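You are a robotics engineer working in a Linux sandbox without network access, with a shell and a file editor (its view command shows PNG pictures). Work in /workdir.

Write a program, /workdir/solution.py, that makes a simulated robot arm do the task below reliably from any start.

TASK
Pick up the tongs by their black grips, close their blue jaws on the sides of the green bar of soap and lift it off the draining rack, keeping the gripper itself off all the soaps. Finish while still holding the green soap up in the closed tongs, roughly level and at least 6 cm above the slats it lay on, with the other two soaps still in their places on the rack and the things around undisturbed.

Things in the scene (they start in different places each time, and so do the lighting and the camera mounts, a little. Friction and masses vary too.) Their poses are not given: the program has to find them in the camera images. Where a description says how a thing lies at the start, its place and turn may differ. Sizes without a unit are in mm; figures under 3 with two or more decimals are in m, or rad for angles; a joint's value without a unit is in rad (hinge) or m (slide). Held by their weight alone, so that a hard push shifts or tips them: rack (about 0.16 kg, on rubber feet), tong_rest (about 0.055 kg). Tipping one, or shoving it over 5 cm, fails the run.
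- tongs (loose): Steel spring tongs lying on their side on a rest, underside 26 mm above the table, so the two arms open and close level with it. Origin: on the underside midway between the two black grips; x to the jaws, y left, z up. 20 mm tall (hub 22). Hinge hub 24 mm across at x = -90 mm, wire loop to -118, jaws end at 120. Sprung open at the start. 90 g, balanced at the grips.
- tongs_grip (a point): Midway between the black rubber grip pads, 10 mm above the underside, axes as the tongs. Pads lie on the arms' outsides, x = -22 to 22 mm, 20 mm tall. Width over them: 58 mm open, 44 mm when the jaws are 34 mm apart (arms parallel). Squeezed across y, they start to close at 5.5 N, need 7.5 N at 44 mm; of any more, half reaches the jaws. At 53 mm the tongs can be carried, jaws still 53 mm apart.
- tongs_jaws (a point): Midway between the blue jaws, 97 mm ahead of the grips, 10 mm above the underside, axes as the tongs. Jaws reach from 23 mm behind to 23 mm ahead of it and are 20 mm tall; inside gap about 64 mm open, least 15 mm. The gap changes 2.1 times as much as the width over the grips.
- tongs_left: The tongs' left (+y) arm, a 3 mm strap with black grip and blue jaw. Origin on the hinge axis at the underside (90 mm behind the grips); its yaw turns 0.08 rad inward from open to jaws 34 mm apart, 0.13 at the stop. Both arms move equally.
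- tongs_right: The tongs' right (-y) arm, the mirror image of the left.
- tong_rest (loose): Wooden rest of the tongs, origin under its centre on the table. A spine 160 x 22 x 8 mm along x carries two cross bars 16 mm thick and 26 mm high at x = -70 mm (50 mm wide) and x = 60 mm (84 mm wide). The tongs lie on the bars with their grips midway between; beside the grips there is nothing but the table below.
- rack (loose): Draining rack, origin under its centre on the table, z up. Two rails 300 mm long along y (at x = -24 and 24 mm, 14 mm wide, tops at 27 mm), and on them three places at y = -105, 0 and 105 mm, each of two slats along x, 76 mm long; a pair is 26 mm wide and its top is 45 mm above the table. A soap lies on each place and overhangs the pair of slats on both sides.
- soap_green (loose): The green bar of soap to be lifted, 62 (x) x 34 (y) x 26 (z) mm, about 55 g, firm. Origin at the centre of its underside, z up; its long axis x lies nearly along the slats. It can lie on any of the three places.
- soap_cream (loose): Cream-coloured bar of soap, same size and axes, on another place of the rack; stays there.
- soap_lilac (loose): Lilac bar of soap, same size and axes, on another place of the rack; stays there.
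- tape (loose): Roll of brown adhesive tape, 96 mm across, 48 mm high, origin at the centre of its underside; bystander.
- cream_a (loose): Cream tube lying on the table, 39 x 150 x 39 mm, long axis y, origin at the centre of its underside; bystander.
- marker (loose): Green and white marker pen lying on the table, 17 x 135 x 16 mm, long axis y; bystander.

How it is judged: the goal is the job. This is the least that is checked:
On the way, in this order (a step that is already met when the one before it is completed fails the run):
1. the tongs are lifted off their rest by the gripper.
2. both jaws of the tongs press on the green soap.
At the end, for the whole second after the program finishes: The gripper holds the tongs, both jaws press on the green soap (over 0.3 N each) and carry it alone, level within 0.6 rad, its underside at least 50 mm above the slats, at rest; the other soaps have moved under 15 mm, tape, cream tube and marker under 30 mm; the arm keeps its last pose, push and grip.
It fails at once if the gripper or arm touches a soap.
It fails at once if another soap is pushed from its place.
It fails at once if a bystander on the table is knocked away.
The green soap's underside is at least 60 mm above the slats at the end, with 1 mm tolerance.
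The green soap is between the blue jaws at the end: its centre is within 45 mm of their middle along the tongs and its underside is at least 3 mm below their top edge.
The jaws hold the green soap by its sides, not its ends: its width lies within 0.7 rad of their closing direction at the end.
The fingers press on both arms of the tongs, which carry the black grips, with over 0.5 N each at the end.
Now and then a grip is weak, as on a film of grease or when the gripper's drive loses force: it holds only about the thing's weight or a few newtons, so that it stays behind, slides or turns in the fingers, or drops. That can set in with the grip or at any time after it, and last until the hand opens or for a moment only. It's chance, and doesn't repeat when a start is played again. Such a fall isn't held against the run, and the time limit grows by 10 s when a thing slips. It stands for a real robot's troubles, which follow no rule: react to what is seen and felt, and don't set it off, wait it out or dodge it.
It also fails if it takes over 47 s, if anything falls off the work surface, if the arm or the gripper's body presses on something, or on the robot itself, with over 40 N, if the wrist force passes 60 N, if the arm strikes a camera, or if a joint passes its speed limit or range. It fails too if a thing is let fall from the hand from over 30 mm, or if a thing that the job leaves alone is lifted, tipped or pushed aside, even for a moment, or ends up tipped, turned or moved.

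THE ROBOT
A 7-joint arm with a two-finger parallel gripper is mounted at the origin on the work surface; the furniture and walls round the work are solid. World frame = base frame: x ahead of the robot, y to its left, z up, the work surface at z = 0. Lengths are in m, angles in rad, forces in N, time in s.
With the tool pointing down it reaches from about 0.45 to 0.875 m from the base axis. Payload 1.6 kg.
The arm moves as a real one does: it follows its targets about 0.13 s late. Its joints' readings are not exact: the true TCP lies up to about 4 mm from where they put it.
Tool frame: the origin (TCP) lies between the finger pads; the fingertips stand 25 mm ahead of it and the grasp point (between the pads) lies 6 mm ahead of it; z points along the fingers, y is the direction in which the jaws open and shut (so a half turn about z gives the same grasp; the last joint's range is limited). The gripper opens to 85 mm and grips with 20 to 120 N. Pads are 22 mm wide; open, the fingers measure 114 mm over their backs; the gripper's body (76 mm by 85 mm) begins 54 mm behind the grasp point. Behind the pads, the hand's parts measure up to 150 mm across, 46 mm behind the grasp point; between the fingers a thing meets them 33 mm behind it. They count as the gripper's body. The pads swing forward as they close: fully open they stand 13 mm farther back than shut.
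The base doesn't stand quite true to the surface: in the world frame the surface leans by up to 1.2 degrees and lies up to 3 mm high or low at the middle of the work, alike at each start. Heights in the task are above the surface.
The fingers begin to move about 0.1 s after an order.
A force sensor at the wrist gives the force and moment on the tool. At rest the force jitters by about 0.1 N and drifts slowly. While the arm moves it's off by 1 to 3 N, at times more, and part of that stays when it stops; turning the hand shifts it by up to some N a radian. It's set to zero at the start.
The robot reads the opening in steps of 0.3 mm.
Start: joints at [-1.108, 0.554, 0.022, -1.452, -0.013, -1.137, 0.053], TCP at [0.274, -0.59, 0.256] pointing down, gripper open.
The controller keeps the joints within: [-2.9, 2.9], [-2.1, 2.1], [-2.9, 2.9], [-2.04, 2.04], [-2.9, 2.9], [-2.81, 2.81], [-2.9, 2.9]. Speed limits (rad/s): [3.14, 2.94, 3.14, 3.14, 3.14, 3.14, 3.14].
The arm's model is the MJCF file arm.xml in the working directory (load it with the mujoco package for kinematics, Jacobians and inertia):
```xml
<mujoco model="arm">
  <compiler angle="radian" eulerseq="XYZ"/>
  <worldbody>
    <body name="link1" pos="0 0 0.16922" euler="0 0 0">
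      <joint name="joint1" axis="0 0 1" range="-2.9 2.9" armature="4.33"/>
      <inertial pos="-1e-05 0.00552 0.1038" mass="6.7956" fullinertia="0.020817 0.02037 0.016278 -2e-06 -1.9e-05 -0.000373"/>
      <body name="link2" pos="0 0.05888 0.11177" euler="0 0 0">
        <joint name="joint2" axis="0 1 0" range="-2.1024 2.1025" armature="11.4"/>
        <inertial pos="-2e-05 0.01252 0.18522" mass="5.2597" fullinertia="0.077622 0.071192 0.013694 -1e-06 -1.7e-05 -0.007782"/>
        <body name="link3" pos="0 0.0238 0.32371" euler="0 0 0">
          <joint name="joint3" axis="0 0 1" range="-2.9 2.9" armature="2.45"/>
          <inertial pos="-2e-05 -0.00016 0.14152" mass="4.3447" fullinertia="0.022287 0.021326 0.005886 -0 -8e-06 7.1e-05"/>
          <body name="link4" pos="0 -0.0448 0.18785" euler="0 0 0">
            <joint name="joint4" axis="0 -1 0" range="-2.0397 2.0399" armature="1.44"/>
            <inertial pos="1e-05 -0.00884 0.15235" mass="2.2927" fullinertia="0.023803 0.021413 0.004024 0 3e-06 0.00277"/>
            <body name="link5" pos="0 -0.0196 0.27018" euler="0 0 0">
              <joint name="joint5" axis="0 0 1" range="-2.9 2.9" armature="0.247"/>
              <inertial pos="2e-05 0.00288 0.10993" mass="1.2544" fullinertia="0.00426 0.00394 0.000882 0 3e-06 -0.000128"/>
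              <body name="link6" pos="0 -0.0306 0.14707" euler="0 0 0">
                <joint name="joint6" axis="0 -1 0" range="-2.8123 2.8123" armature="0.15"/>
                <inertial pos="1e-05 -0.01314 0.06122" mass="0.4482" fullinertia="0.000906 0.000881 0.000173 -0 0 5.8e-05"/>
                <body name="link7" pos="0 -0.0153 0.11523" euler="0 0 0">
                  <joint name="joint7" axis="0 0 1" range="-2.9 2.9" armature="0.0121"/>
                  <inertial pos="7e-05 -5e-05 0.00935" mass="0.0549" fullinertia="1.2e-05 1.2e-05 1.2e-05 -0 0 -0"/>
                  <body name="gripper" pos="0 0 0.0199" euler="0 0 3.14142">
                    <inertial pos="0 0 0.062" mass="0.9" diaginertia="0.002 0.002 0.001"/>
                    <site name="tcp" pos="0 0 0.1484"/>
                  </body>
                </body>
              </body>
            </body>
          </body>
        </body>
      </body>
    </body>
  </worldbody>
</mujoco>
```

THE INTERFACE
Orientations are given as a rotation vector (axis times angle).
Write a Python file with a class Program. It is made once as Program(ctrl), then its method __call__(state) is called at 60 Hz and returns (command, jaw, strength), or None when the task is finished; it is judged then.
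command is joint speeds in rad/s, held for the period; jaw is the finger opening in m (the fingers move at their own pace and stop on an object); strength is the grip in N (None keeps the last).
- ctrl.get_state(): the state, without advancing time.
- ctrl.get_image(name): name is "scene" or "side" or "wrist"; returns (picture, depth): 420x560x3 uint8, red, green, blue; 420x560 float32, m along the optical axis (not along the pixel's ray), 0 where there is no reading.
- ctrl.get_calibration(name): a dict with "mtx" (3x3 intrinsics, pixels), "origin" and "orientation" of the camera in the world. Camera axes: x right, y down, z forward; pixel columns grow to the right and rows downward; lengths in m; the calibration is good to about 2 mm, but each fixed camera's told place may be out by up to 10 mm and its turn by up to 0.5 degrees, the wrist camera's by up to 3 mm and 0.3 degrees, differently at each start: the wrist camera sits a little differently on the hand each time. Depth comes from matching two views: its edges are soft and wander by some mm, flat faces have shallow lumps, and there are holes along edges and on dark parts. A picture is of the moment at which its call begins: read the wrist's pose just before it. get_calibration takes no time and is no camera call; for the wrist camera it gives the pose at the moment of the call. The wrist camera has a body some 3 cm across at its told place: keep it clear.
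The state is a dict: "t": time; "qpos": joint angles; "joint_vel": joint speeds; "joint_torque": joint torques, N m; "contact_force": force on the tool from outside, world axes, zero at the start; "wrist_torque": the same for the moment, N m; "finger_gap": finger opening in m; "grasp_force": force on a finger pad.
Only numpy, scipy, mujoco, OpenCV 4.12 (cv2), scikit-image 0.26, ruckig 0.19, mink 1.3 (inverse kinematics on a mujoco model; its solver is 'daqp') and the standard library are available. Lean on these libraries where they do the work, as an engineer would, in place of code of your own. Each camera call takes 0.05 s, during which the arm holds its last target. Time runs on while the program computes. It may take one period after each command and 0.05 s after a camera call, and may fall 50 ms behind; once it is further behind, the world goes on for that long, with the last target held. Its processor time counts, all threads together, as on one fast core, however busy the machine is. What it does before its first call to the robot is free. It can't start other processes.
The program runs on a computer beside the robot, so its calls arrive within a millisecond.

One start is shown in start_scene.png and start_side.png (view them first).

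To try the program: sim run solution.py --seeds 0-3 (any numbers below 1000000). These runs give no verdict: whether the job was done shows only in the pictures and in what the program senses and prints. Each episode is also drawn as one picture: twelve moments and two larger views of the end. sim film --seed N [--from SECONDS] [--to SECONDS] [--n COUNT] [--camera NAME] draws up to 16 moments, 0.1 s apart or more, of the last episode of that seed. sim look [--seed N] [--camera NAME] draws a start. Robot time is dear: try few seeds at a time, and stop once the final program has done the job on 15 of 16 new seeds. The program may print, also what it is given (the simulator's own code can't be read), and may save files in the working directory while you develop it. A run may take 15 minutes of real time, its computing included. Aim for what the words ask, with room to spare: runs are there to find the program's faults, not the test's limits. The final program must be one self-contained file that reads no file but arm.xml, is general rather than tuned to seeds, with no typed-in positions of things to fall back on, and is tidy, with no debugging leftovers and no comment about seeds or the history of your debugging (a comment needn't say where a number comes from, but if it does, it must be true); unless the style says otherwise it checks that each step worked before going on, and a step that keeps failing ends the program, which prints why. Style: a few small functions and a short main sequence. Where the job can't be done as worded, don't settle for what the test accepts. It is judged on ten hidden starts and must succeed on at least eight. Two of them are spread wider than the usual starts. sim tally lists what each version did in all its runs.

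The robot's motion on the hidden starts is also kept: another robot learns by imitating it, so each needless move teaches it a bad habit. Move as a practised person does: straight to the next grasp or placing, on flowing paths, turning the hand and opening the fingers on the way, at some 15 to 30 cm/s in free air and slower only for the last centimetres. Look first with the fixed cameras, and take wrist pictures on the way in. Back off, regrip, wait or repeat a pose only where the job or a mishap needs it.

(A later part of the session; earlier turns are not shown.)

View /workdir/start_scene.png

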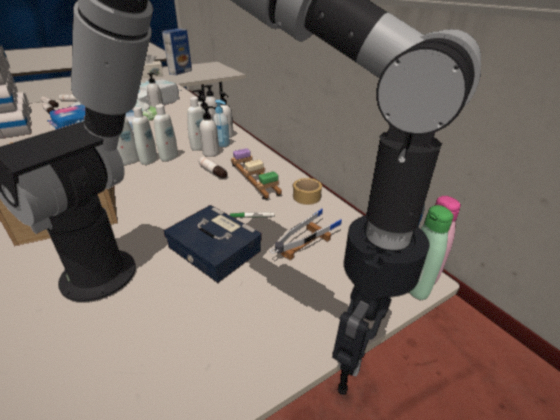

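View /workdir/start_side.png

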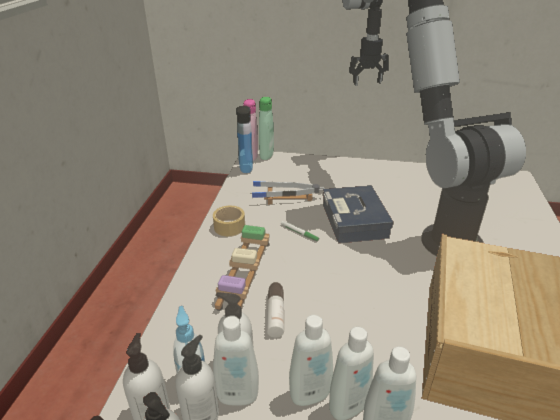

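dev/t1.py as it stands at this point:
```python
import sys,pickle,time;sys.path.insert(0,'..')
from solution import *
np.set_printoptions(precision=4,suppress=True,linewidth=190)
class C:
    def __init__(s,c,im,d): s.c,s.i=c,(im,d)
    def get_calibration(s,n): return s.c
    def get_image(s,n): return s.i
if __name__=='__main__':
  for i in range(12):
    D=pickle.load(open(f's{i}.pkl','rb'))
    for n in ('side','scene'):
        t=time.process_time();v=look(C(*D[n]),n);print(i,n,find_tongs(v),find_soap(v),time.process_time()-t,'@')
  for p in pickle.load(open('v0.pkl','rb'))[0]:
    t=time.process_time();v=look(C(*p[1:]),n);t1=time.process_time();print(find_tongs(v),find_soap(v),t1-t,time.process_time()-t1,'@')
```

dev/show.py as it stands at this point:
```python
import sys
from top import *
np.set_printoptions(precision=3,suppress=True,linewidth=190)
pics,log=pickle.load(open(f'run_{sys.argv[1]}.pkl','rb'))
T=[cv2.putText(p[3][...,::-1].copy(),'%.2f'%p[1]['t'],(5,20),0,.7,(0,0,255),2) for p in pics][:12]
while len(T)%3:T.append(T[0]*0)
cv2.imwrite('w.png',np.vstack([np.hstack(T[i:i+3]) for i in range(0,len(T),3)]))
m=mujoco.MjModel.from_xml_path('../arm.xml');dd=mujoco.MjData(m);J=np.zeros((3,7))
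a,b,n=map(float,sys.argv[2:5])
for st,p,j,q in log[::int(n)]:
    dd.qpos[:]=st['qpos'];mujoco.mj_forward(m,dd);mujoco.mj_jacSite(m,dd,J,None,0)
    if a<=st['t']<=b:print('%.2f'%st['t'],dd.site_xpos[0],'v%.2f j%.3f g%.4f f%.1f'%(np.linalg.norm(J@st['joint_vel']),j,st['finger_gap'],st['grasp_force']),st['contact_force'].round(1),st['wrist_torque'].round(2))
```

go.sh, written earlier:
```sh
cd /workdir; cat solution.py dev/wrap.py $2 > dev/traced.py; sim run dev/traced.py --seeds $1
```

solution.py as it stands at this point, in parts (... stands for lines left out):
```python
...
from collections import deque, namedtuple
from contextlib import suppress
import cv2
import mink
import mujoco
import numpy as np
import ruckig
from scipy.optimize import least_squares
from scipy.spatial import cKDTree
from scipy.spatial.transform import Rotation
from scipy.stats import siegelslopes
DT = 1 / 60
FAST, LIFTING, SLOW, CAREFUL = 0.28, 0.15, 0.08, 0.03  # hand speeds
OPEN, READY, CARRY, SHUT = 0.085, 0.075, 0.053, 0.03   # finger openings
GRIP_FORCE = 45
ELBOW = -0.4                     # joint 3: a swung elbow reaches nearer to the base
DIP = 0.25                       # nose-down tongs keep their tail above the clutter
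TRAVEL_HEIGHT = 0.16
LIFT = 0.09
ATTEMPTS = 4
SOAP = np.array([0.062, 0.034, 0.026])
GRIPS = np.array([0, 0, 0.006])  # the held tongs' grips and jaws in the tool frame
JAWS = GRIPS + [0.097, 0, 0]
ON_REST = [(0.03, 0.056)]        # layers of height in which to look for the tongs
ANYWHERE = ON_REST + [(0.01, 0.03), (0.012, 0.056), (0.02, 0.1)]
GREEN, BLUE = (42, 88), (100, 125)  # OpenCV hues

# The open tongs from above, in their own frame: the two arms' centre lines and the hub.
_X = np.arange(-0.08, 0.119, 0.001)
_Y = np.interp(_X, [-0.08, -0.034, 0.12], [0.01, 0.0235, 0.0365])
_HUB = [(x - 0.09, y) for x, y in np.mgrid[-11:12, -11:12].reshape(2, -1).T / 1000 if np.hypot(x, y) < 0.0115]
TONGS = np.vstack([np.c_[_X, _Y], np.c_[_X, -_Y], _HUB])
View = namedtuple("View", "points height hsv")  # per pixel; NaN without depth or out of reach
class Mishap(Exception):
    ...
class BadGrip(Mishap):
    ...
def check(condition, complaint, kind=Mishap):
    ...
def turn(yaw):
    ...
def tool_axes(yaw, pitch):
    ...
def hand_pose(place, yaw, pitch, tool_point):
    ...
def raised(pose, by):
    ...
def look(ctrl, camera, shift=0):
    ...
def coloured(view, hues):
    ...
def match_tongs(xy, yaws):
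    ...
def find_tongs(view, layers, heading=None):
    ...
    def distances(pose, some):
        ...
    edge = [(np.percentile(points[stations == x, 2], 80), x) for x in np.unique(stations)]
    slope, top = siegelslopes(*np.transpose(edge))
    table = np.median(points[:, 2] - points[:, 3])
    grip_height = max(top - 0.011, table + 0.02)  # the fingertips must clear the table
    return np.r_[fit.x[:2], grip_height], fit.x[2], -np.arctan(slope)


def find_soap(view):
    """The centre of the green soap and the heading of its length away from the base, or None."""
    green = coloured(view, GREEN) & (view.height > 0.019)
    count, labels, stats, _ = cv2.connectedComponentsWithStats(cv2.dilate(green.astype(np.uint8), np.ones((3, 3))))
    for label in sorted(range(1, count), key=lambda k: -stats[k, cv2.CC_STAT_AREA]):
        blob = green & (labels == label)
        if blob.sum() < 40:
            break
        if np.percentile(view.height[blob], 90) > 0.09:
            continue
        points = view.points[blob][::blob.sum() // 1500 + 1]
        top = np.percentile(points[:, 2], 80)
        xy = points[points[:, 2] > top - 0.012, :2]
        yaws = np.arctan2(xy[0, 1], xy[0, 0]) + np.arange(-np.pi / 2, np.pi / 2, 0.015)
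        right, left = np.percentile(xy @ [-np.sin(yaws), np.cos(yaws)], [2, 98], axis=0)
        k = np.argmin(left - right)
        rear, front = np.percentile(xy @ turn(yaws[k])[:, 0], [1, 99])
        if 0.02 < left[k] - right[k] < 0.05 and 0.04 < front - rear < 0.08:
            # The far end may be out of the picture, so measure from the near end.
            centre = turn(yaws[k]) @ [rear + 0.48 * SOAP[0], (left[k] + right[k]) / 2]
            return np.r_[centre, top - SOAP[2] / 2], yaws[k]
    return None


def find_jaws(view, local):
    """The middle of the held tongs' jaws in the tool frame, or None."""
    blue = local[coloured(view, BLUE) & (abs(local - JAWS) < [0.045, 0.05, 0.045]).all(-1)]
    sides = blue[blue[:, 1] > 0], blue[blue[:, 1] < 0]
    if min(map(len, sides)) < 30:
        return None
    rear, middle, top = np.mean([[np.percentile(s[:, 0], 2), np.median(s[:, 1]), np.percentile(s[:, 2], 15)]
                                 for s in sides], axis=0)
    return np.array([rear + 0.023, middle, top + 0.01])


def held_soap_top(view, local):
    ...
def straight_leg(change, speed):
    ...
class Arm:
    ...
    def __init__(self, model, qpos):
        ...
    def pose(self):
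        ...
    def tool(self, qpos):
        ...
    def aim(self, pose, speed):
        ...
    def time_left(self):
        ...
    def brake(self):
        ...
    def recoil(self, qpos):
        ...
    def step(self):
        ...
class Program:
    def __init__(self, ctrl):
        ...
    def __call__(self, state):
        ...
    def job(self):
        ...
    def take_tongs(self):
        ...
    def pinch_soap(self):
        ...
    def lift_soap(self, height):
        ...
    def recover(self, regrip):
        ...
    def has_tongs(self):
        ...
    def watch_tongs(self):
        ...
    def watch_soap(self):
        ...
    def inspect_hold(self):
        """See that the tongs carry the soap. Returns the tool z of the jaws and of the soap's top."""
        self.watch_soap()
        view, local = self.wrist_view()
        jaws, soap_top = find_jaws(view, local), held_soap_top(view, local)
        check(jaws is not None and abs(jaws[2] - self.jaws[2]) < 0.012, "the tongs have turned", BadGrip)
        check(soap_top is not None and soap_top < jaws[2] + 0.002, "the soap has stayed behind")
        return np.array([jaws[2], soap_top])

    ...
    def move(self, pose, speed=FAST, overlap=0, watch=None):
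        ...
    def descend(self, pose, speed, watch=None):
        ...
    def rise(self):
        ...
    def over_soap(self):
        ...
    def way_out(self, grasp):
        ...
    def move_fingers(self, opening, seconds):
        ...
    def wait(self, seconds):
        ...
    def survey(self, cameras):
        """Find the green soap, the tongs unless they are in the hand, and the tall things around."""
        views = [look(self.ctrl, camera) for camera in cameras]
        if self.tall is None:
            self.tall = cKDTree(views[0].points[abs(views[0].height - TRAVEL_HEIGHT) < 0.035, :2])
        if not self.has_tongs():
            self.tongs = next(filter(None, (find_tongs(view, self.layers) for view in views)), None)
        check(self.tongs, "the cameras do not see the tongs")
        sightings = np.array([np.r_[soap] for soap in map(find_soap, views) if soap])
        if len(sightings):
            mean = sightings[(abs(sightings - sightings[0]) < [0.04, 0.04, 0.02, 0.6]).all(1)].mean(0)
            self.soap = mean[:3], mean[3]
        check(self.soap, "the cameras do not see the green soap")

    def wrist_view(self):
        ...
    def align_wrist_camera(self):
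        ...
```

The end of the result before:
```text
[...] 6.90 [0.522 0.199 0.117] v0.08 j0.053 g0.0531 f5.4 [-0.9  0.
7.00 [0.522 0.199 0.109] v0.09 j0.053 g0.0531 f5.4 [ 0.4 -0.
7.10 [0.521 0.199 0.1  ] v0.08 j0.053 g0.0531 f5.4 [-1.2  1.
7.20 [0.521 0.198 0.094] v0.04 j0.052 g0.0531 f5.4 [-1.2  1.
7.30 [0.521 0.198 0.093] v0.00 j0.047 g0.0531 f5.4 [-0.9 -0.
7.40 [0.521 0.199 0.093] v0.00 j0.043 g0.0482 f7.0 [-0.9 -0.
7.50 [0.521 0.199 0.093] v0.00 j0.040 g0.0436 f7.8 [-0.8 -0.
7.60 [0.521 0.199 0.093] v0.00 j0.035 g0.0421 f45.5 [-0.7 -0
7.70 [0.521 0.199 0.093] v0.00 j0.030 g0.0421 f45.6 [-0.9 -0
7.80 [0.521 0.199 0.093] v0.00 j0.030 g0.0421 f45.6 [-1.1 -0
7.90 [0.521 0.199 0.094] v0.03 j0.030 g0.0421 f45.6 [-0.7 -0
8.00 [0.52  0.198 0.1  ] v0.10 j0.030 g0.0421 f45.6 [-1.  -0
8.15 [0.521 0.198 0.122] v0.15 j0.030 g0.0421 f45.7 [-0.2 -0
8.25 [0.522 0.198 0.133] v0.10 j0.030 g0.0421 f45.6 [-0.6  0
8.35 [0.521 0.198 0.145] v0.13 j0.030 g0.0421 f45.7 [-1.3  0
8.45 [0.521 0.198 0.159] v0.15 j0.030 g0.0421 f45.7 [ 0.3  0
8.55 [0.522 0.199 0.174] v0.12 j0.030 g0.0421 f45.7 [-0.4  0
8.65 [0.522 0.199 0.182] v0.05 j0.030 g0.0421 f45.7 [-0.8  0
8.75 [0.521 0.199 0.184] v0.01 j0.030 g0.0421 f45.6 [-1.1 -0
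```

```bash
cd /workdir; python - <<'E'
s=open('solution.py').read()
def rep(a,b):
    global s
    assert s.count(a)==1,a
    s=s.replace(a,b)
rep("GREEN, BLUE = (42, 88), (100, 125)","GREEN, BLUE, LILAC = (42, 88), (100, 125), (126, 155)")
rep('''def find_soap(view):
    """The centre of the green soap and the heading of its length away from the base, or None."""
    green = coloured(view, GREEN) &''','''def find_soap(view, hues=GREEN):
    """The centre of a soap and the heading of its length away from the base, or None."""
    mask = coloured(view, hues) &''')
rep("cv2.dilate(green.astype","cv2.dilate(mask.astype");rep("blob = green &","blob = mask &")
rep('''def find_jaws''','''def sight_soap(view):
    """Like find_soap, but from afar, where the row of soaps gives the better heading."""
    green, lilac = find_soap(view), find_soap(view, LILAC)
    if not (green and lilac):
        return green
    place, yaw = green
    ahead, left = (lilac[0] - place)[:2] @ turn(yaw)
    on_rack = 0.08 < abs(left) < 0.24 and abs(ahead) < abs(left)
    return (place, yaw - np.arctan(ahead / left)) if on_rack else green


def find_jaws''')
rep("map(find_soap, views)","map(sight_soap, views)")
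rep('"the soap has stayed behind")','"the soap has stayed behind", BadGrip)')
open('solution.py','w').write(s)
E
cd dev; python - <<'E'
from t1 import *
import glob
e=[]
for f in sorted(glob.glob('run_*.pkl')):
    pics,log=pickle.load(open(f,'rb'));V=lambda p:look(C(*p[2:]),p[0]);W=[p for p in pics if p[0]=='wrist']
    a=sight_soap(V(pics[1]));b=find_soap(V(W[2]))
    if b:e.append(a[1]-b[1])
print(np.round(e,2))
for i in range(12):
    D=pickle.load(open(f's{i}.pkl','rb'));print(np.round([sight_soap(look(C(*D[n]),n))[1] for n in('side','scene')],2),end=' ')
E
sed 's/0.054/0.045/; s/j<0.052/j<0.045/' fD.py > fE.py
for x in "14 A" "15-17 B" "18 C" "20 E"; do set -- $x; echo == $2; sh go.sh $1 dev/f$2.py | grep -v -e held_ -e printed -e find_soap -e ' 0.0 find'| sed 's/(forces smoothed.*limit)//'; done
```

```text
[-0.04  0.07  0.02  0.08  0.12 -0.03 -0.01  0.01  0.   -0.09  0.01  0.01 -0.05 -0.01  0.04 -0.08  0.02  0.03 -0.04 -0.03  0.04 -0.01 -0.06 -0.01  0.02 -0.01  0.02]
[-0.2 -0.2] [0.21 0.19] [0.03 0.06] [-0.21 -0.23] [-0.08 -0.05] [-0.15 -0.16] [-0.09 -0.11] [-0.12 -0.14] [0.11 0.1 ] [0.03 0.04] [ 0.09 -0.17] [-0.26 -0.21] == A
seed 14: ran (13.24 s, 0.42 s of it while the program computed)
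  peaks : {'wrist_N': 2.51, 'joint_speed': 0.22}
    2.27 find_tongs [ 0.4832 -0.2321  0.035   0.041   0.0129]
    Attempt 1: the tongs are not in the fingers
    4.73 find_tongs [ 0.4839 -0.2329  0.035   0.04    0.0146]
    5.33 find_tongs [ 0.4825 -0.2322  0.0351  0.041   0.0114]
    9.39 find_jaws [ 0.0949 -0.      0.0082]
    11.14 find_jaws [0.0949 0.     0.0108]
    11.89 find_jaws [0.0949 0.     0.0107]
    Holding the green soap up in the tongs.
    end gap 0.0421 force 45.7 shift -0.0007 q3,q4 min [-0.401  -1.8072] dev/run_18951440.pkl
seed 14 drawn, picture: /workdir/pics/film_56_14.png
1 run
== B
seed 15: ran (17.88 s, 0.9 s of it while the program computed)
  peaks : {'wrist_N': 23.92, 'joint_speed': 0.31}
    2.52 find_tongs [ 0.5669 -0.2435  0.0358  0.6621  0.0135]
    Attempt 1: the tongs are not in the fingers
    6.01 find_tongs [0.5406 0.0566 0.0213 0.2004 0.0045]
    7.05 find_tongs [ 0.5447  0.0529  0.0298  0.1936 -0.1126]
    Attempt 2: the tongs are not in the fingers
    10.23 find_tongs [ 0.546   0.0524  0.0271  0.139  -0.0979]
    10.93 find_tongs [ 0.5465  0.0489  0.0271  0.1396 -0.1037]
    Attempt 3: the tongs are not in the fingers
    13.92 find_tongs [ 0.5488  0.0505  0.0216 -0.0773  0.0272]
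    14.8 find_tongs [ 0.5488  0.048   0.0216 -0.0836  0.0257]
    Attempt 4: the tongs are not in the fingers
    Giving up: every attempt has failed
    end gap 0.0540 force 0.3 shift 0.0027 q3,q4 min [-0.4013 -1.8579] dev/run_19014013.pkl
seed 16: ran (14.29 s, 0.38 s of it while the program computed)
  peaks : {'wrist_N': 6.04, 'joint_speed': 0.68}
    2.07 find_tongs [ 0.4806 -0.2536  0.0366  0.0842  0.0142]
    Attempt 1: the tongs are not in the fingers
    5.55 find_tongs [0.4424 0.0183 0.023  0.4603 0.0037]
    6.72 find_tongs [ 0.4396  0.0173  0.0312  0.3623 -0.0783]
    10.32 find_jaws [ 0.0945  0.0003 -0.0191]
    12.19 find_jaws [ 0.0947  0.0002 -0.0169]
    12.94 find_jaws [ 0.0946  0.0002 -0.0169]
    Holding the green soap up in the tongs.
    end gap 0.0424 force 45.7 shift 0.0006 q3,q4 min [-0.7422 -2.0247] dev/run_18992360.pkl
seed 17: ran (14.1 s, 0.38 s of it while the program computed)
  peaks : {'wrist_N': 2.48, 'joint_speed': 0.24}
    1.88 find_tongs [ 0.4396 -0.2832  0.0376 -0.045   0.0134]
    Attempt 1: the tongs are not in the fingers
    5.37 find_tongs [ 0.4921 -0.1692  0.0226 -0.5962  0.0188]
    6.58 find_tongs [ 0.4917 -0.172   0.0224 -0.5978  0.0207]
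    10.18 find_jaws [ 0.0933 -0.0001  0.018 ]
    12.0 find_jaws [ 0.093  -0.0001  0.021 ]
    12.75 find_jaws [ 0.093  -0.0001  0.021 ]
    Holding the green soap up in the tongs.
    end gap 0.0411 force 45.6 shift 0.0006 q3,q4 min [-0.4012 -1.8392] dev/run_18987780.pkl
seed 15 drawn, picture: /workdir/pics/film_59_15.png
seed 16 drawn, picture: /workdir/pics/film_59_16.png
seed 17 drawn, picture: /workdir/pics/film_59_17.png
3 run
== C
seed 18: ran (21.08 s, 0.58 s of it while the program computed)
  peaks : {'wrist_N': 2.38, 'joint_speed': 0.25}
    1.98 find_tongs [ 0.4314 -0.2818  0.0379 -0.1378  0.0128]
    5.48 find_jaws [ 0.0922 -0.0002  0.0085]
    7.3 find_jaws [ 0.0919 -0.0003  0.0111]
    Attempt 1: the fingers fail to squeeze the tongs
    12.88 find_tongs [ 0.4294 -0.2821  0.0378 -0.1373  0.0123]
    13.64 find_tongs [ 0.4284 -0.2815  0.0378 -0.1377  0.0137]
    17.22 find_jaws [ 0.0945 -0.0003  0.0083]
    18.98 find_jaws [ 0.0945 -0.0002  0.0108]
    19.73 find_jaws [ 0.0945 -0.0002  0.0108]
    Holding the green soap up in the tongs.
    end gap 0.0421 force 45.7 shift -0.0004 q3,q4 min [-0.4011 -1.8651] dev/run_19074321.pkl
seed 18 drawn, picture: /workdir/pics/film_60_18.png
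1 run
== E
seed 20: ran (24.26 s, 0.46 s of it while the program computed)
  peaks : {'wrist_N': 2.26, 'joint_speed': 0.23}
    1.76 find_tongs [ 0.4425 -0.3702  0.036  -0.1834  0.0149]
    6.03 find_jaws [ 0.0957 -0.0003  0.0081]
    7.84 find_jaws [ 0.0956 -0.0004  0.0098]
    Attempt 1: the soap has stayed behind
    15.46 find_tongs [ 0.443  -0.3704  0.036  -0.1816  0.0134]
    16.12 find_tongs [ 0.4429 -0.3702  0.0361 -0.1831  0.0153]
    20.41 find_jaws [ 0.0949 -0.0001  0.0081]
    22.16 find_jaws [ 0.0948 -0.0002  0.0105]
    22.91 find_jaws [ 0.0948 -0.0002  0.0105]
    Holding the green soap up in the tongs.
    end gap 0.0421 force 45.6 shift -0.0001 q3,q4 min [-0.4008 -1.7688] dev/run_19124205.pkl
seed 20 drawn, picture: /workdir/pics/film_61_20.png
1 run
```

View /workdir/pics/film_59_15.png

```bash
cd /workdir; cat solution.py; cd dev; python show.py 19014013 8.3 10 4
```

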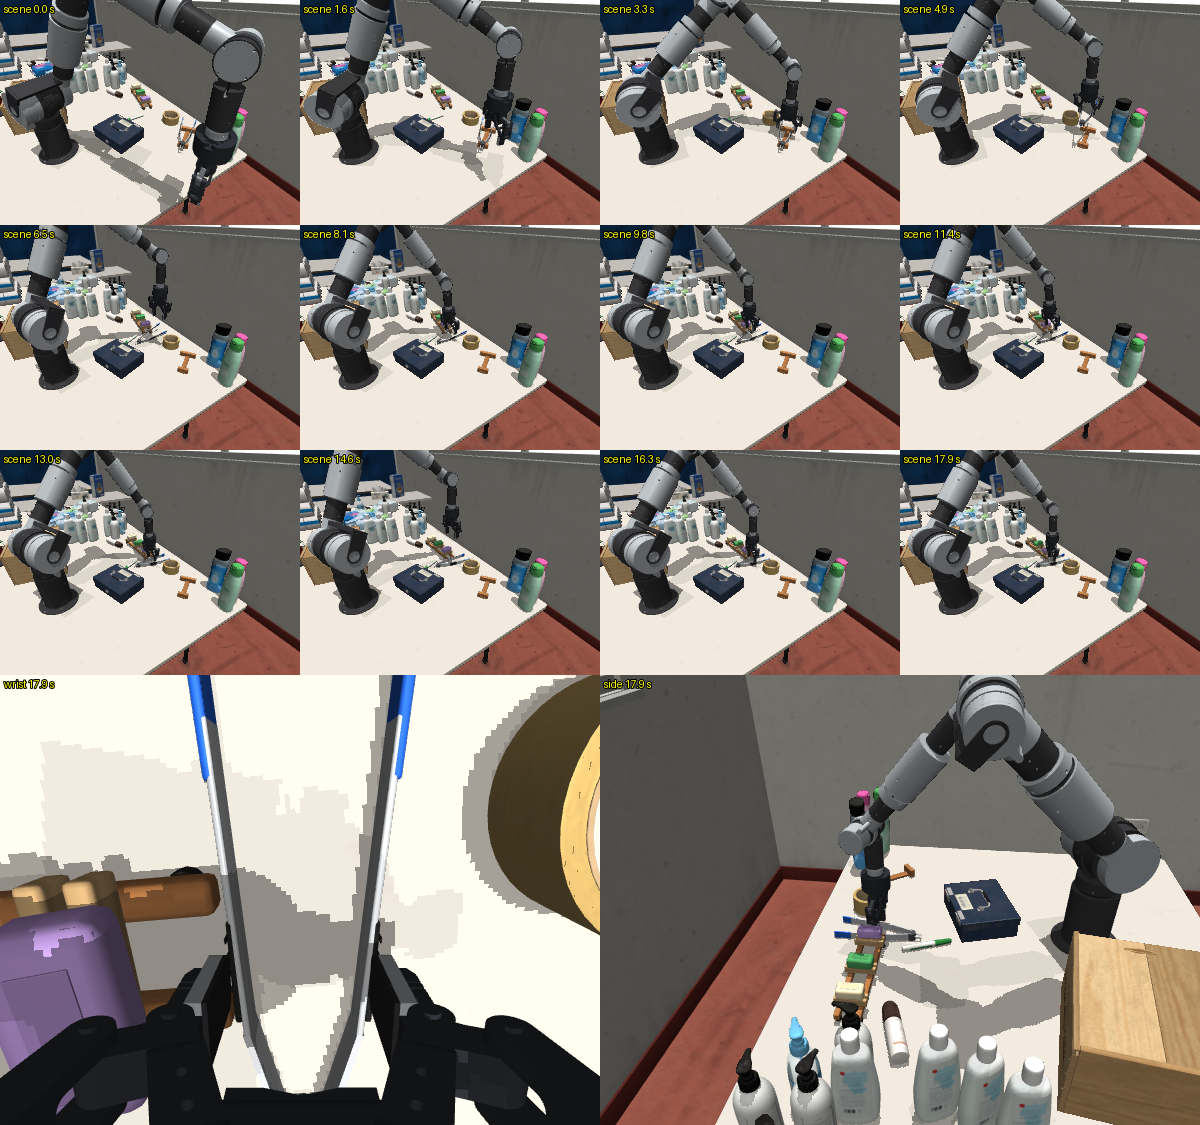

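```text
"""Pick up the tongs by their grips and lift the green soap off the rack with them.

A hand pose is (x, y, z, yaw, pitch): the TCP, the heading of the tool's x axis (along
which the held tongs point) and that axis's dip below the horizontal.
"""
from collections import deque, namedtuple
from contextlib import suppress

import cv2
import mink
import mujoco
import numpy as np
import ruckig
from scipy.optimize import least_squares
from scipy.spatial import cKDTree
from scipy.spatial.transform import Rotation
from scipy.stats import siegelslopes

DT = 1 / 60
FAST, LIFTING, SLOW, CAREFUL = 0.28, 0.15, 0.08, 0.03  # hand speeds
OPEN, READY, CARRY, SHUT = 0.085, 0.075, 0.053, 0.03   # finger openings
GRIP_FORCE = 45
ELBOW = -0.4                     # joint 3: a swung elbow reaches nearer to the base
DIP = 0.25                       # nose-down tongs keep their tail above the clutter
TRAVEL_HEIGHT = 0.16
LIFT = 0.09
ATTEMPTS = 4
SOAP = np.array([0.062, 0.034, 0.026])
GRIPS = np.array([0, 0, 0.006])  # the held tongs' grips and jaws in the tool frame
JAWS = GRIPS + [0.097, 0, 0]
ON_REST = [(0.03, 0.056)]        # layers of height in which to look for the tongs
ANYWHERE = ON_REST + [(0.01, 0.03), (0.012, 0.056), (0.02, 0.1)]
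GREEN, BLUE, LILAC = (42, 88), (100, 125), (126, 155)  # OpenCV hues

# The open tongs from above, in their own frame: the two arms' centre lines and the hub.
_X = np.arange(-0.08, 0.119, 0.001)
_Y = np.interp(_X, [-0.08, -0.034, 0.12], [0.01, 0.0235, 0.0365])
_HUB = [(x - 0.09, y) for x, y in np.mgrid[-11:12, -11:12].reshape(2, -1).T / 1000 if np.hypot(x, y) < 0.0115]
TONGS = np.vstack([np.c_[_X, _Y], np.c_[_X, -_Y], _HUB])

View = namedtuple("View", "points height hsv")  # per pixel; NaN without depth or out of reach


class Mishap(Exception):
    """A step did not work."""


class BadGrip(Mishap):
    """The tongs need a new grip."""


def check(condition, complaint, kind=Mishap):
    if not condition:
        raise kind(complaint)


def turn(yaw):
    return np.array([[np.cos(yaw), -np.sin(yaw)], [np.sin(yaw), np.cos(yaw)]])


def tool_axes(yaw, pitch):
    return Rotation.from_euler("ZYX", [yaw, pitch, np.pi]).as_matrix()


def hand_pose(place, yaw, pitch, tool_point):
    """The pose that puts a point of the tool frame at a place in the world."""
    return np.r_[place - tool_axes(yaw, pitch) @ tool_point, yaw, pitch]


def raised(pose, by):
    return pose + [0, 0, by, 0, 0]


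def look(ctrl, camera, shift=0):
    """Take a picture: world points, their heights above the table, and their colours."""
    calibration = ctrl.get_calibration(camera)
    picture, depth = ctrl.get_image(camera)
    rows, columns = np.indices(depth.shape)
    unproject = Rotation.from_rotvec(calibration["orientation"]).as_matrix() @ np.linalg.inv(calibration["mtx"])
    depth = cv2.medianBlur(depth, 3)
    depth[depth == 0] = np.nan
    points = np.dstack([columns * depth, rows * depth, depth]) @ unproject.T + (calibration["origin"] + shift)
    points[points[..., 0] ** 2 + points[..., 1] ** 2 > 0.95 ** 2] = np.nan
    low = points[::5, ::5].reshape(-1, 3)
    low = low[abs(low[:, 2]) < 0.04]
    check(len(low) > 100, f"the {camera} camera does not see the table")
    basis, plane = np.c_[low[:, :2], np.ones(len(low))], [0, 0, np.median(low[:, 2])]
    for tolerance in (0.015, 0.007, 0.004):
        flat = abs(basis @ plane - low[:, 2]) < tolerance
        plane = np.linalg.lstsq(basis[flat], low[flat, 2], rcond=None)[0]
    height = points @ [-plane[0], -plane[1], 1] - plane[2]
    if camera != "wrist":
        points[..., 2] = height  # from afar the table is a better datum than the calibration
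    return View(points, height, cv2.cvtColor(picture, cv2.COLOR_RGB2HSV))


def coloured(view, hues):
    return cv2.inRange(view.hsv, (hues[0], 50, 25), (hues[1], 255, 255)) > 0


def match_tongs(xy, yaws):
    """Search a set of points for the tongs' outline. Returns (score, x, y, yaw)."""
    cell, half = 0.005, 30
    corner = xy.min(0) - 0.03
    index = np.round((xy - corner) / cell).astype(int)
    filled = np.zeros(index.max(0) + 7, np.float32)
    filled[tuple(index.T)] = 1
    matches = []
    for yaw in yaws:
        outline = np.zeros((2 * half + 1,) * 2, np.float32)
        outline[tuple(np.round(TONGS @ turn(yaw).T / cell).astype(int).T + half)] = 1
        beside = cv2.dilate(outline, np.ones((9, 9))) - cv2.dilate(outline, np.ones((5, 5)))
        kernel = outline / outline.sum() - beside / beside.sum()
        _, score, _, best = cv2.minMaxLoc(cv2.filter2D(filled, -1, kernel, borderType=cv2.BORDER_CONSTANT))
        matches.append((score, *(corner + cell * np.flip(best)), yaw))
    return max(matches)


def find_tongs(view, layers, heading=None):
    """The middle of the grips and the tongs' heading and dip, or None."""
    yaws = np.arange(-np.pi, np.pi, 0.1) if heading is None else heading + np.linspace(-0.16, 0.16, 5)
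    masks = [(view.height > low) & (view.height < high) for low, high in layers]
    matches = [match_tongs(view.points[mask, :2], yaws) if mask.sum() > 50 else (0,) for mask in masks]
    score, *guess = max(matches)
    if score < 0.48:
        return None
    tree = cKDTree(TONGS)

    def distances(pose, some):
        return tree.query((some[:, :2] - pose[:2]) @ turn(pose[2]))[0]

    mask = masks[matches.index(max(matches))]
    points = np.c_[view.points[mask], view.height[mask]]
    points = points[np.linalg.norm(points[:, :2] - guess[:2], axis=1) < 0.14]
    points = points[::len(points) // 1000 + 1]
    points = points[distances(guess, points) < 0.01]
    fit = least_squares(distances, guess, args=(points,), loss="cauchy", f_scale=0.003, x_scale=[1, 1, 10], max_nfev=15)
    # A line along the arms' upper edge gives the height and the dip.
    along = (points[:, :2] - fit.x[:2]) @ turn(fit.x[2])[:, 0]
    stations = np.round(along / 0.02) * 0.02
    edge = [(np.percentile(points[stations == x, 2], 80), x) for x in np.unique(stations)]
    slope, top = siegelslopes(*np.transpose(edge))
    table = np.median(points[:, 2] - points[:, 3])
    grip_height = max(top - 0.011, table + 0.02)  # the fingertips must clear the table
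    return np.r_[fit.x[:2], grip_height], fit.x[2], -np.arctan(slope)


def find_soap(view, hues=GREEN):
    """The centre of a soap and the heading of its length away from the base, or None."""
    mask = coloured(view, hues) & (view.height > 0.019)
    count, labels, stats, _ = cv2.connectedComponentsWithStats(cv2.dilate(mask.astype(np.uint8), np.ones((3, 3))))
    for label in sorted(range(1, count), key=lambda k: -stats[k, cv2.CC_STAT_AREA]):
        blob = mask & (labels == label)
        if blob.sum() < 40:
            break
        if np.percentile(view.height[blob], 90) > 0.09:
            continue
        points = view.points[blob][::blob.sum() // 1500 + 1]
        top = np.percentile(points[:, 2], 80)
        xy = points[points[:, 2] > top - 0.012, :2]
        yaws = np.arctan2(xy[0, 1], xy[0, 0]) + np.arange(-np.pi / 2, np.pi / 2, 0.015)
        right, left = np.percentile(xy @ [-np.sin(yaws), np.cos(yaws)], [2, 98], axis=0)
        k = np.argmin(left - right)
        rear, front = np.percentile(xy @ turn(yaws[k])[:, 0], [1, 99])
        if 0.02 < left[k] - right[k] < 0.05 and 0.04 < front - rear < 0.08:
            # The far end may be out of the picture, so measure from the near end.
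            centre = turn(yaws[k]) @ [rear + 0.48 * SOAP[0], (left[k] + right[k]) / 2]
            return np.r_[centre, top - SOAP[2] / 2], yaws[k]
    return None


def sight_soap(view):
    """Like find_soap, but from afar, where the row of soaps gives the better heading."""
    green, lilac = find_soap(view), find_soap(view, LILAC)
    if not (green and lilac):
        return green
    place, yaw = green
    ahead, left = (lilac[0] - place)[:2] @ turn(yaw)
    on_rack = 0.08 < abs(left) < 0.24 and abs(ahead) < abs(left)
    return (place, yaw - np.arctan(ahead / left)) if on_rack else green


def find_jaws(view, local):
    """The middle of the held tongs' jaws in the tool frame, or None."""
    blue = local[coloured(view, BLUE) & (abs(local - JAWS) < [0.045, 0.05, 0.045]).all(-1)]
    sides = blue[blue[:, 1] > 0], blue[blue[:, 1] < 0]
    if min(map(len, sides)) < 30:
        return None
    rear, middle, top = np.mean([[np.percentile(s[:, 0], 2), np.median(s[:, 1]), np.percentile(s[:, 2], 15)]
                                 for s in sides], axis=0)
    return np.array([rear + 0.023, middle, top + 0.01])


def held_soap_top(view, local):
    """The tool z of the soap's top between the jaws, or None."""
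    green = local[coloured(view, GREEN) & (abs(local - JAWS) < [0.03, 0.012, 0.035]).all(-1)]
    return np.median(green[:, 2]) if len(green) > 500 else None


def straight_leg(change, speed):
    """The steps, one per period, of a jerk-limited straight change of pose and elbow angle."""
    sizes = np.r_[np.linalg.norm(change[:3]), abs(change[3:])] + 1e-4
    plan, trajectory = ruckig.InputParameter(1), ruckig.Trajectory(1)
    plan.current_position, plan.target_position = [0], [1]
    plan.max_velocity = [min([speed, 1.3, 0.8, 0.6] / sizes)]
    plan.max_acceleration = [min([1, 4, 3.5, 2] / sizes)]
    plan.max_jerk = [min([8, 30, 30, 15] / sizes)]
    ruckig.Ruckig(1).calculate(plan, trajectory)
    times = np.minimum(np.arange(0, trajectory.duration + DT, DT), trajectory.duration)
    return deque(np.outer(np.diff([trajectory.at_time(t)[0][0] for t in times]), change))


class Arm:
    """Turns hand goals into joint speeds. Straight legs that overlap in time add up to a rounded path."""

    def __init__(self, model, qpos):
        self.target = mink.Configuration(model, qpos)
        self.measured = mink.Configuration(model, qpos)
        self.hand = mink.FrameTask("tcp", "site", 1, 0.3)
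        self.elbow = mink.PostureTask(model, [0, 0, 0.002, 0, 0, 0, 0], gain=0.3)
        self.limits = [mink.ConfigurationLimit(model, gain=0.1, min_distance_from_limits=0.015),
                       mink.VelocityLimit(model, {f"joint{i}": 2.2 for i in range(1, 8)})]
        place, axes = self.tool(qpos)
        self.now = self.goal = np.r_[place, np.arctan2(axes[1, 0], axes[0, 0]), 0, qpos[2]]
        self.stride = np.zeros(6)
        self.legs = []

    @property
    def pose(self):
        return self.now[:5]

    def tool(self, qpos):
        """The tool's place and axes at the given joint angles."""
        self.measured.update(qpos)
        frame = self.measured.get_transform_frame_to_world("tcp", "site")
        return frame.translation(), frame.rotation().as_matrix()

    def aim(self, pose, speed):
        """Start a leg from the last goal to a new one."""
        goal = np.r_[pose, ELBOW]
        self.legs.append(straight_leg(goal - self.goal, speed))
        self.goal = goal

    def time_left(self):
        return max(map(len, self.legs), default=0) * DT

    def brake(self):
        self.legs = [deque(np.outer(np.linspace(1, 0, 12), self.stride))]
        self.goal = self.now + sum(self.legs[0])

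    def recoil(self, qpos):
        """Stop at once by putting the target, which runs ahead of the hand, just behind it."""
        self.now = self.goal = np.r_[self.tool(qpos)[0] - 2 * self.stride[:3], self.now[3:]]
        self.stride, self.legs = np.zeros(6), []

    def step(self):
        self.legs = [leg for leg in self.legs if leg]
        self.stride = sum((leg.popleft() for leg in self.legs), np.zeros(6))
        self.now = self.now + self.stride
        self.hand.set_target(mink.SE3.from_rotation_and_translation(
            mink.SO3.from_matrix(tool_axes(*self.pose[3:])), self.pose[:3]))
        self.elbow.set_target(np.full(7, self.now[5]))
        speeds = mink.solve_ik(self.target, [self.hand, self.elbow], DT, "daqp", 1e-7, limits=self.limits)
        self.target.integrate_inplace(speeds, DT)
        return speeds


class Program:
    def __init__(self, ctrl):
        cv2.setNumThreads(1)
        model = mujoco.MjModel.from_xml_path("arm.xml")
        self.ctrl, self.state = ctrl, ctrl.get_state()
        self.arm = Arm(model, self.state["qpos"])
        self.opening = OPEN
        self.camera_shift = np.zeros(3)
        self.layers = ON_REST
        self.tongs = self.soap = self.tall = None  # as last seen
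        self.at_rest = self.at_soap = None         # hand poses that took the tongs and the soap
        self.jaws = None                           # as seen in the tool frame before pinching
        self.steps = self.job()

    def __call__(self, state):
        self.state = state
        try:
            next(self.steps)
        except StopIteration:
            return None
        except Mishap as mishap:
            print("Giving up:", mishap)
            return None
        return self.arm.step(), self.opening, GRIP_FORCE

    # The job. Steps are generators that yield once per control period.

    def job(self):
        self.align_wrist_camera()
        self.survey(("side", "scene"))
        goal_height = self.soap[0][2] + LIFT
        for attempt in range(1, ATTEMPTS + 1):
            try:
                if not self.has_tongs():
                    yield from self.take_tongs()
                yield from self.pinch_soap()
                yield from self.lift_soap(max(LIFT, goal_height - self.soap[0][2]))
                print("Holding the green soap up in the tongs.")
                return
            except Mishap as mishap:
                print(f"Attempt {attempt}: {mishap}")
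                check(attempt < ATTEMPTS, "every attempt has failed")
                yield from self.recover(regrip=isinstance(mishap, BadGrip))

    def take_tongs(self):
        place, yaw, _ = self.tongs
        rough = hand_pose(place, yaw, 0, GRIPS)
        yield from self.move(raised(rough, 0.16), overlap=0.33)
        self.arm.aim(raised(rough, 0.05), FAST)
        yield from self.wait(0.27)
        tongs = find_tongs(self.wrist_view()[0], self.layers, yaw)
        check(tongs, "the tongs are not under the hand")
        grasp = hand_pose(*tongs, GRIPS)
        if self.at_rest is None:
            self.at_rest = grasp
        fallen = np.linalg.norm((grasp - self.at_rest)[:3]) > 0.01
        self.opening = READY
        with suppress(Mishap):  # should the fingers meet something, grip from there
            yield from self.descend(grasp, CAREFUL if fallen else SLOW)
        self.arm.aim(raised(self.arm.pose, 0.004), 0.007)  # rise as the closing pads swing down
        yield from self.move_fingers(CARRY, 0.45)
        yield from self.move(self.way_out(grasp), overlap=0.33, watch=self.watch_tongs)

    def pinch_soap(self):
        yield from self.move(self.over_soap(), overlap=0.22, watch=self.watch_tongs)
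        self.arm.aim(raised(hand_pose(*self.soap, DIP, JAWS), 0.04), FAST)
        yield from self.wait(0.18)
        view, local = self.wrist_view()
        jaws, soap = find_jaws(view, local), find_soap(view)
        check(jaws is not None and np.linalg.norm(jaws - JAWS) < 0.03, "the tongs have shifted", BadGrip)
        check(soap, "the green soap is not under the jaws")
        self.jaws, self.soap = jaws, soap
        self.at_soap = raised(hand_pose(*soap, DIP, jaws), 0.004)  # keeps the jaws' tips off the slats
        yield from self.descend(self.at_soap, SLOW, self.watch_tongs)
        yield from self.move_fingers(0.04, 0.35)
        yield from self.move_fingers(SHUT, 0.07)

    def lift_soap(self, height):
        top = raised(self.at_soap, height)
        yield from self.move(top, LIFTING, 0.5, self.watch_soap)
        hold = self.inspect_hold()
        yield from self.move(top, LIFTING, watch=self.watch_soap)
        for _ in range(4):
            yield from self.wait(0.2)
            before, hold = hold, self.inspect_hold()
            if abs(hold - before).max() < 0.0015:
                return
        raise BadGrip("the hold keeps creeping")

    def recover(self, regrip):
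        """Set the soap down, and the tongs too if they need a new grip; then look again."""
        if self.opening < CARRY and self.has_tongs():
            with suppress(Mishap):
                yield from self.move(self.at_soap, SLOW, watch=self.watch_soap)
            yield from self.move_fingers(CARRY, 0.35)
        yield from self.rise()
        if regrip and self.has_tongs():
            with suppress(Mishap):
                yield from self.move(self.way_out(self.at_rest), overlap=0.25, watch=self.watch_tongs)
                yield from self.descend(raised(self.at_rest, 0.003), CAREFUL, self.watch_tongs)
            if self.arm.pose[2] < self.at_rest[2] + 0.025:
                yield from self.move_fingers(OPEN, 0.4)
            yield from self.rise()
        if not self.has_tongs():
            self.opening, self.layers = OPEN, ANYWHERE
        self.survey(("wrist", "side", "scene"))

    # Checks

    def has_tongs(self):
        return self.opening <= CARRY and self.state["grasp_force"] > 0.5

    def watch_tongs(self):
        check(self.has_tongs(), "the tongs are not in the fingers")

    def watch_soap(self):
        self.watch_tongs()
        check(self.state["finger_gap"] < 0.047, "the fingers fail to squeeze the tongs", BadGrip)
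        check(self.state["finger_gap"] > 0.036, "the jaws are empty")

    def inspect_hold(self):
        """See that the tongs carry the soap. Returns the tool z of the jaws and of the soap's top."""
        self.watch_soap()
        view, local = self.wrist_view()
        jaws, soap_top = find_jaws(view, local), held_soap_top(view, local)
        check(jaws is not None and abs(jaws[2] - self.jaws[2]) < 0.012, "the tongs have turned", BadGrip)
        check(soap_top is not None and soap_top < jaws[2] + 0.002, "the soap has stayed behind", BadGrip)
        return np.array([jaws[2], soap_top])

    # Motion

    def move(self, pose, speed=FAST, overlap=0, watch=None):
        """Head for a pose, and return the overlap time before arriving, for the next move to start."""
        self.arm.aim(pose, speed)
        force_limit = np.linalg.norm(self.state["contact_force"]) + 14
        try:
            while self.arm.time_left() > overlap:
                if watch:
                    watch()
                if np.linalg.norm(self.state["contact_force"]) > force_limit:
                    self.arm.recoil(self.state["qpos"])
                    raise Mishap("the hand has met something")
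                yield
        except Mishap:
            self.arm.brake()
            raise

    def descend(self, pose, speed, watch=None):
        """Come down on a pose, the last centimetres straight and at the given speed."""
        yield from self.move(raised(pose, 0.035), FAST, 0.22, watch)
        yield from self.move(pose, speed, watch=watch)

    def rise(self):
        """Go straight up to where the wrist camera has an overview."""
        x, y, _, yaw, _ = self.arm.pose
        yield from self.move(np.array([x, y, 0.2, yaw, 0]), overlap=0.1)

    def over_soap(self):
        """The pose from which the wrist camera sees the soap between the jaws."""
        pose = hand_pose(*self.soap, 0.4 * DIP, JAWS - [0.022, 0, 0])
        pose[2] = TRAVEL_HEIGHT
        return pose

    def way_out(self, grasp):
        """The pose above a grasp of the tongs, drawn back if need be so that their jaws pass tall things."""
        x, y, _, yaw, _ = grasp
        for back in (0, 0.02, 0.04, 0.06):
            pose = np.array([x - back * np.cos(yaw), y - back * np.sin(yaw), TRAVEL_HEIGHT, yaw, 0])
            path = np.linspace(pose, self.over_soap(), 25)[:18]
            tips = [p[:2] + turn(p[3]) @ [0.12, side] for p in path for side in (-0.03, 0.03)]
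            if self.tall.query(tips, k=[8])[0].min() > 0.03:  # the eighth nearest point, to ignore strays
                break
        return pose

    def move_fingers(self, opening, seconds):
        """Bring the fingers to an opening, easing off towards the end."""
        travel = self.opening - opening
        for left in np.linspace(1, 0, round(seconds / DT)):
            self.opening = opening + travel * left ** 1.5
            yield
        yield from self.wait(0.05)

    def wait(self, seconds):
        for _ in range(round(seconds / DT)):
            yield

    # Cameras

    def survey(self, cameras):
        """Find the green soap, the tongs unless they are in the hand, and the tall things around."""
        views = [look(self.ctrl, camera) for camera in cameras]
        if self.tall is None:
            self.tall = cKDTree(views[0].points[abs(views[0].height - TRAVEL_HEIGHT) < 0.035, :2])
        if not self.has_tongs():
            self.tongs = next(filter(None, (find_tongs(view, self.layers) for view in views)), None)
        check(self.tongs, "the cameras do not see the tongs")
        sightings = np.array([np.r_[soap] for soap in map(sight_soap, views) if soap])
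        if len(sightings):
            mean = sightings[(abs(sightings - sightings[0]) < [0.04, 0.04, 0.02, 0.6]).all(1)].mean(0)
            self.soap = mean[:3], mean[3]
        check(self.soap, "the cameras do not see the green soap")

    def wrist_view(self):
        """A wrist picture, and its points in the tool frame."""
        place, axes = self.arm.tool(self.ctrl.get_state()["qpos"])
        view = look(self.ctrl, "wrist", axes @ self.camera_shift)
        return view, (view.points - place) @ axes

    def align_wrist_camera(self):
        """Remove the wrist camera's sideways error: the pads lie evenly about the tool's axis."""
        local = self.wrist_view()[1]
        y = local[(abs(local[..., 0]) < 0.02) & (abs(local[..., 2]) < 0.012), 1]
        self.camera_shift[1] = -(np.percentile(y[y > 0], 20) + np.percentile(y[y < 0], 80)) / 2
8.35 [0.545 0.053 0.049] v0.03 j0.075 g0.0749 f0.0 [-3.1 -0.2  0.1] [0.   0.   0.04]
8.42 [0.545 0.053 0.047] v0.03 j0.075 g0.0749 f0.0 [-3.  -0.9  0.3] [ 0.01 -0.    0.05]
8.48 [0.545 0.053 0.045] v0.03 j0.075 g0.0749 f0.0 [-2.1 -1.1  0.5] [0.02 0.01 0.04]
8.55 [0.545 0.053 0.043] v0.03 j0.075 g0.0749 f0.0 [-2.7 -0.9  0.5] [ 0.02 -0.01  0.04]
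8.62 [0.545 0.053 0.041] v0.03 j0.075 g0.0749 f0.2 [-3.   0.1  1. ] [ 0.04 -0.    0.04]
8.68 [0.545 0.053 0.039] v0.03 j0.075 g0.0749 f0.4 [-2.5 -1.6  1.2] [-0.11 -0.04  0.03]
8.75 [0.545 0.053 0.038] v0.02 j0.074 g0.0749 f0.4 [-2.1 -1.5  1. ] [-0.09 -0.05  0.02]
8.82 [0.545 0.053 0.036] v0.01 j0.069 g0.0749 f0.5 [-2.4 -1.4  0.7] [-0.12 -0.06  0.01]
8.88 [0.544 0.053 0.036] v0.00 j0.065 g0.0731 f0.0 [-2.7 -0.2  0.6] [0.02 0.02 0.05]
8.95 [0.544 0.053 0.036] v0.01 j0.061 g0.0685 f5.8 [-3.6  7.8 11.6] [1.91 0.07 0.13]
9.02 [0.545 0.054 0.037] v0.01 j0.057 g0.0642 f6.1 [-3.3  6.2 12.4] [1.74 0.11 0.15]
9.08 [0.545 0.054 0.038] v0.01 j0.055 g0.0605 f6.1 [-3.   6.6 12.5] [1.76 0.05 0.13]
9.15 [0.545 0.054 0.038] v0.01 j0.053 g0.0574 f9.4 [-3.   7.6 15.5] [ 1.94 -0.    0.13]
9.22 [0.546 0.054 0.039] v0.01 j0.053 g0.0550 f10.6 [-3.3  6.7 16.1] [ 1.79 -0.01  0.09]
9.28 [0.546 0.054 0.04 ] v0.01 j0.053 g0.0534 f6.5 [-1.5  5.7 13.6] [ 1.41 -0.21  0.08]
9.35 [0.546 0.054 0.04 ] v0.01 j0.053 g0.0531 f4.9 [-1.3  6.   9.4] [ 1.5  -0.27  0.06]
9.42 [0.545 0.053 0.041] v0.03 j0.053 g0.0531 f0.9 [-1.6  1.6  0.8] [ 0.31 -0.17  0.02]
9.48 [0.544 0.052 0.043] v0.06 j0.053 g0.0531 f0.1 [-2.7 -0.2 -1. ] [0.04 0.02 0.03]
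9.55 [0.543 0.052 0.048] v0.10 j0.053 g0.0531 f0.1 [-3.  -0.9 -1.2] [0.01 0.03 0.04]
9.62 [0.543 0.052 0.056] v0.12 j0.053 g0.0531 f0.0 [-4.  -0.6 -0.5] [ 0.   -0.01  0.04]
9.68 [0.544 0.052 0.064] v0.12 j0.053 g0.0531 f0.0 [-3.3 -0.4 -1.1] [ 0.   -0.02  0.04]
9.75 [0.544 0.052 0.072] v0.14 j0.053 g0.0531 f0.0 [-2.6 -1.8 -0.5] [ 0.   -0.01  0.04]
9.82 [0.543 0.052 0.083] v0.19 j0.053 g0.0531 f0.0 [-1.  -1.2  0.3] [-0.01 -0.    0.04]
9.88 [0.543 0.052 0.098] v0.24 j0.053 g0.0531 f0.0 [-1.2 -0.7 -0.1] [ 0.   -0.01  0.04]
9.95 [0.543 0.052 0.115] v0.28 j0.053 g0.0531 f0.0 [-0.5  0.7  0.7] [ 0.02 -0.05  0.04]
```

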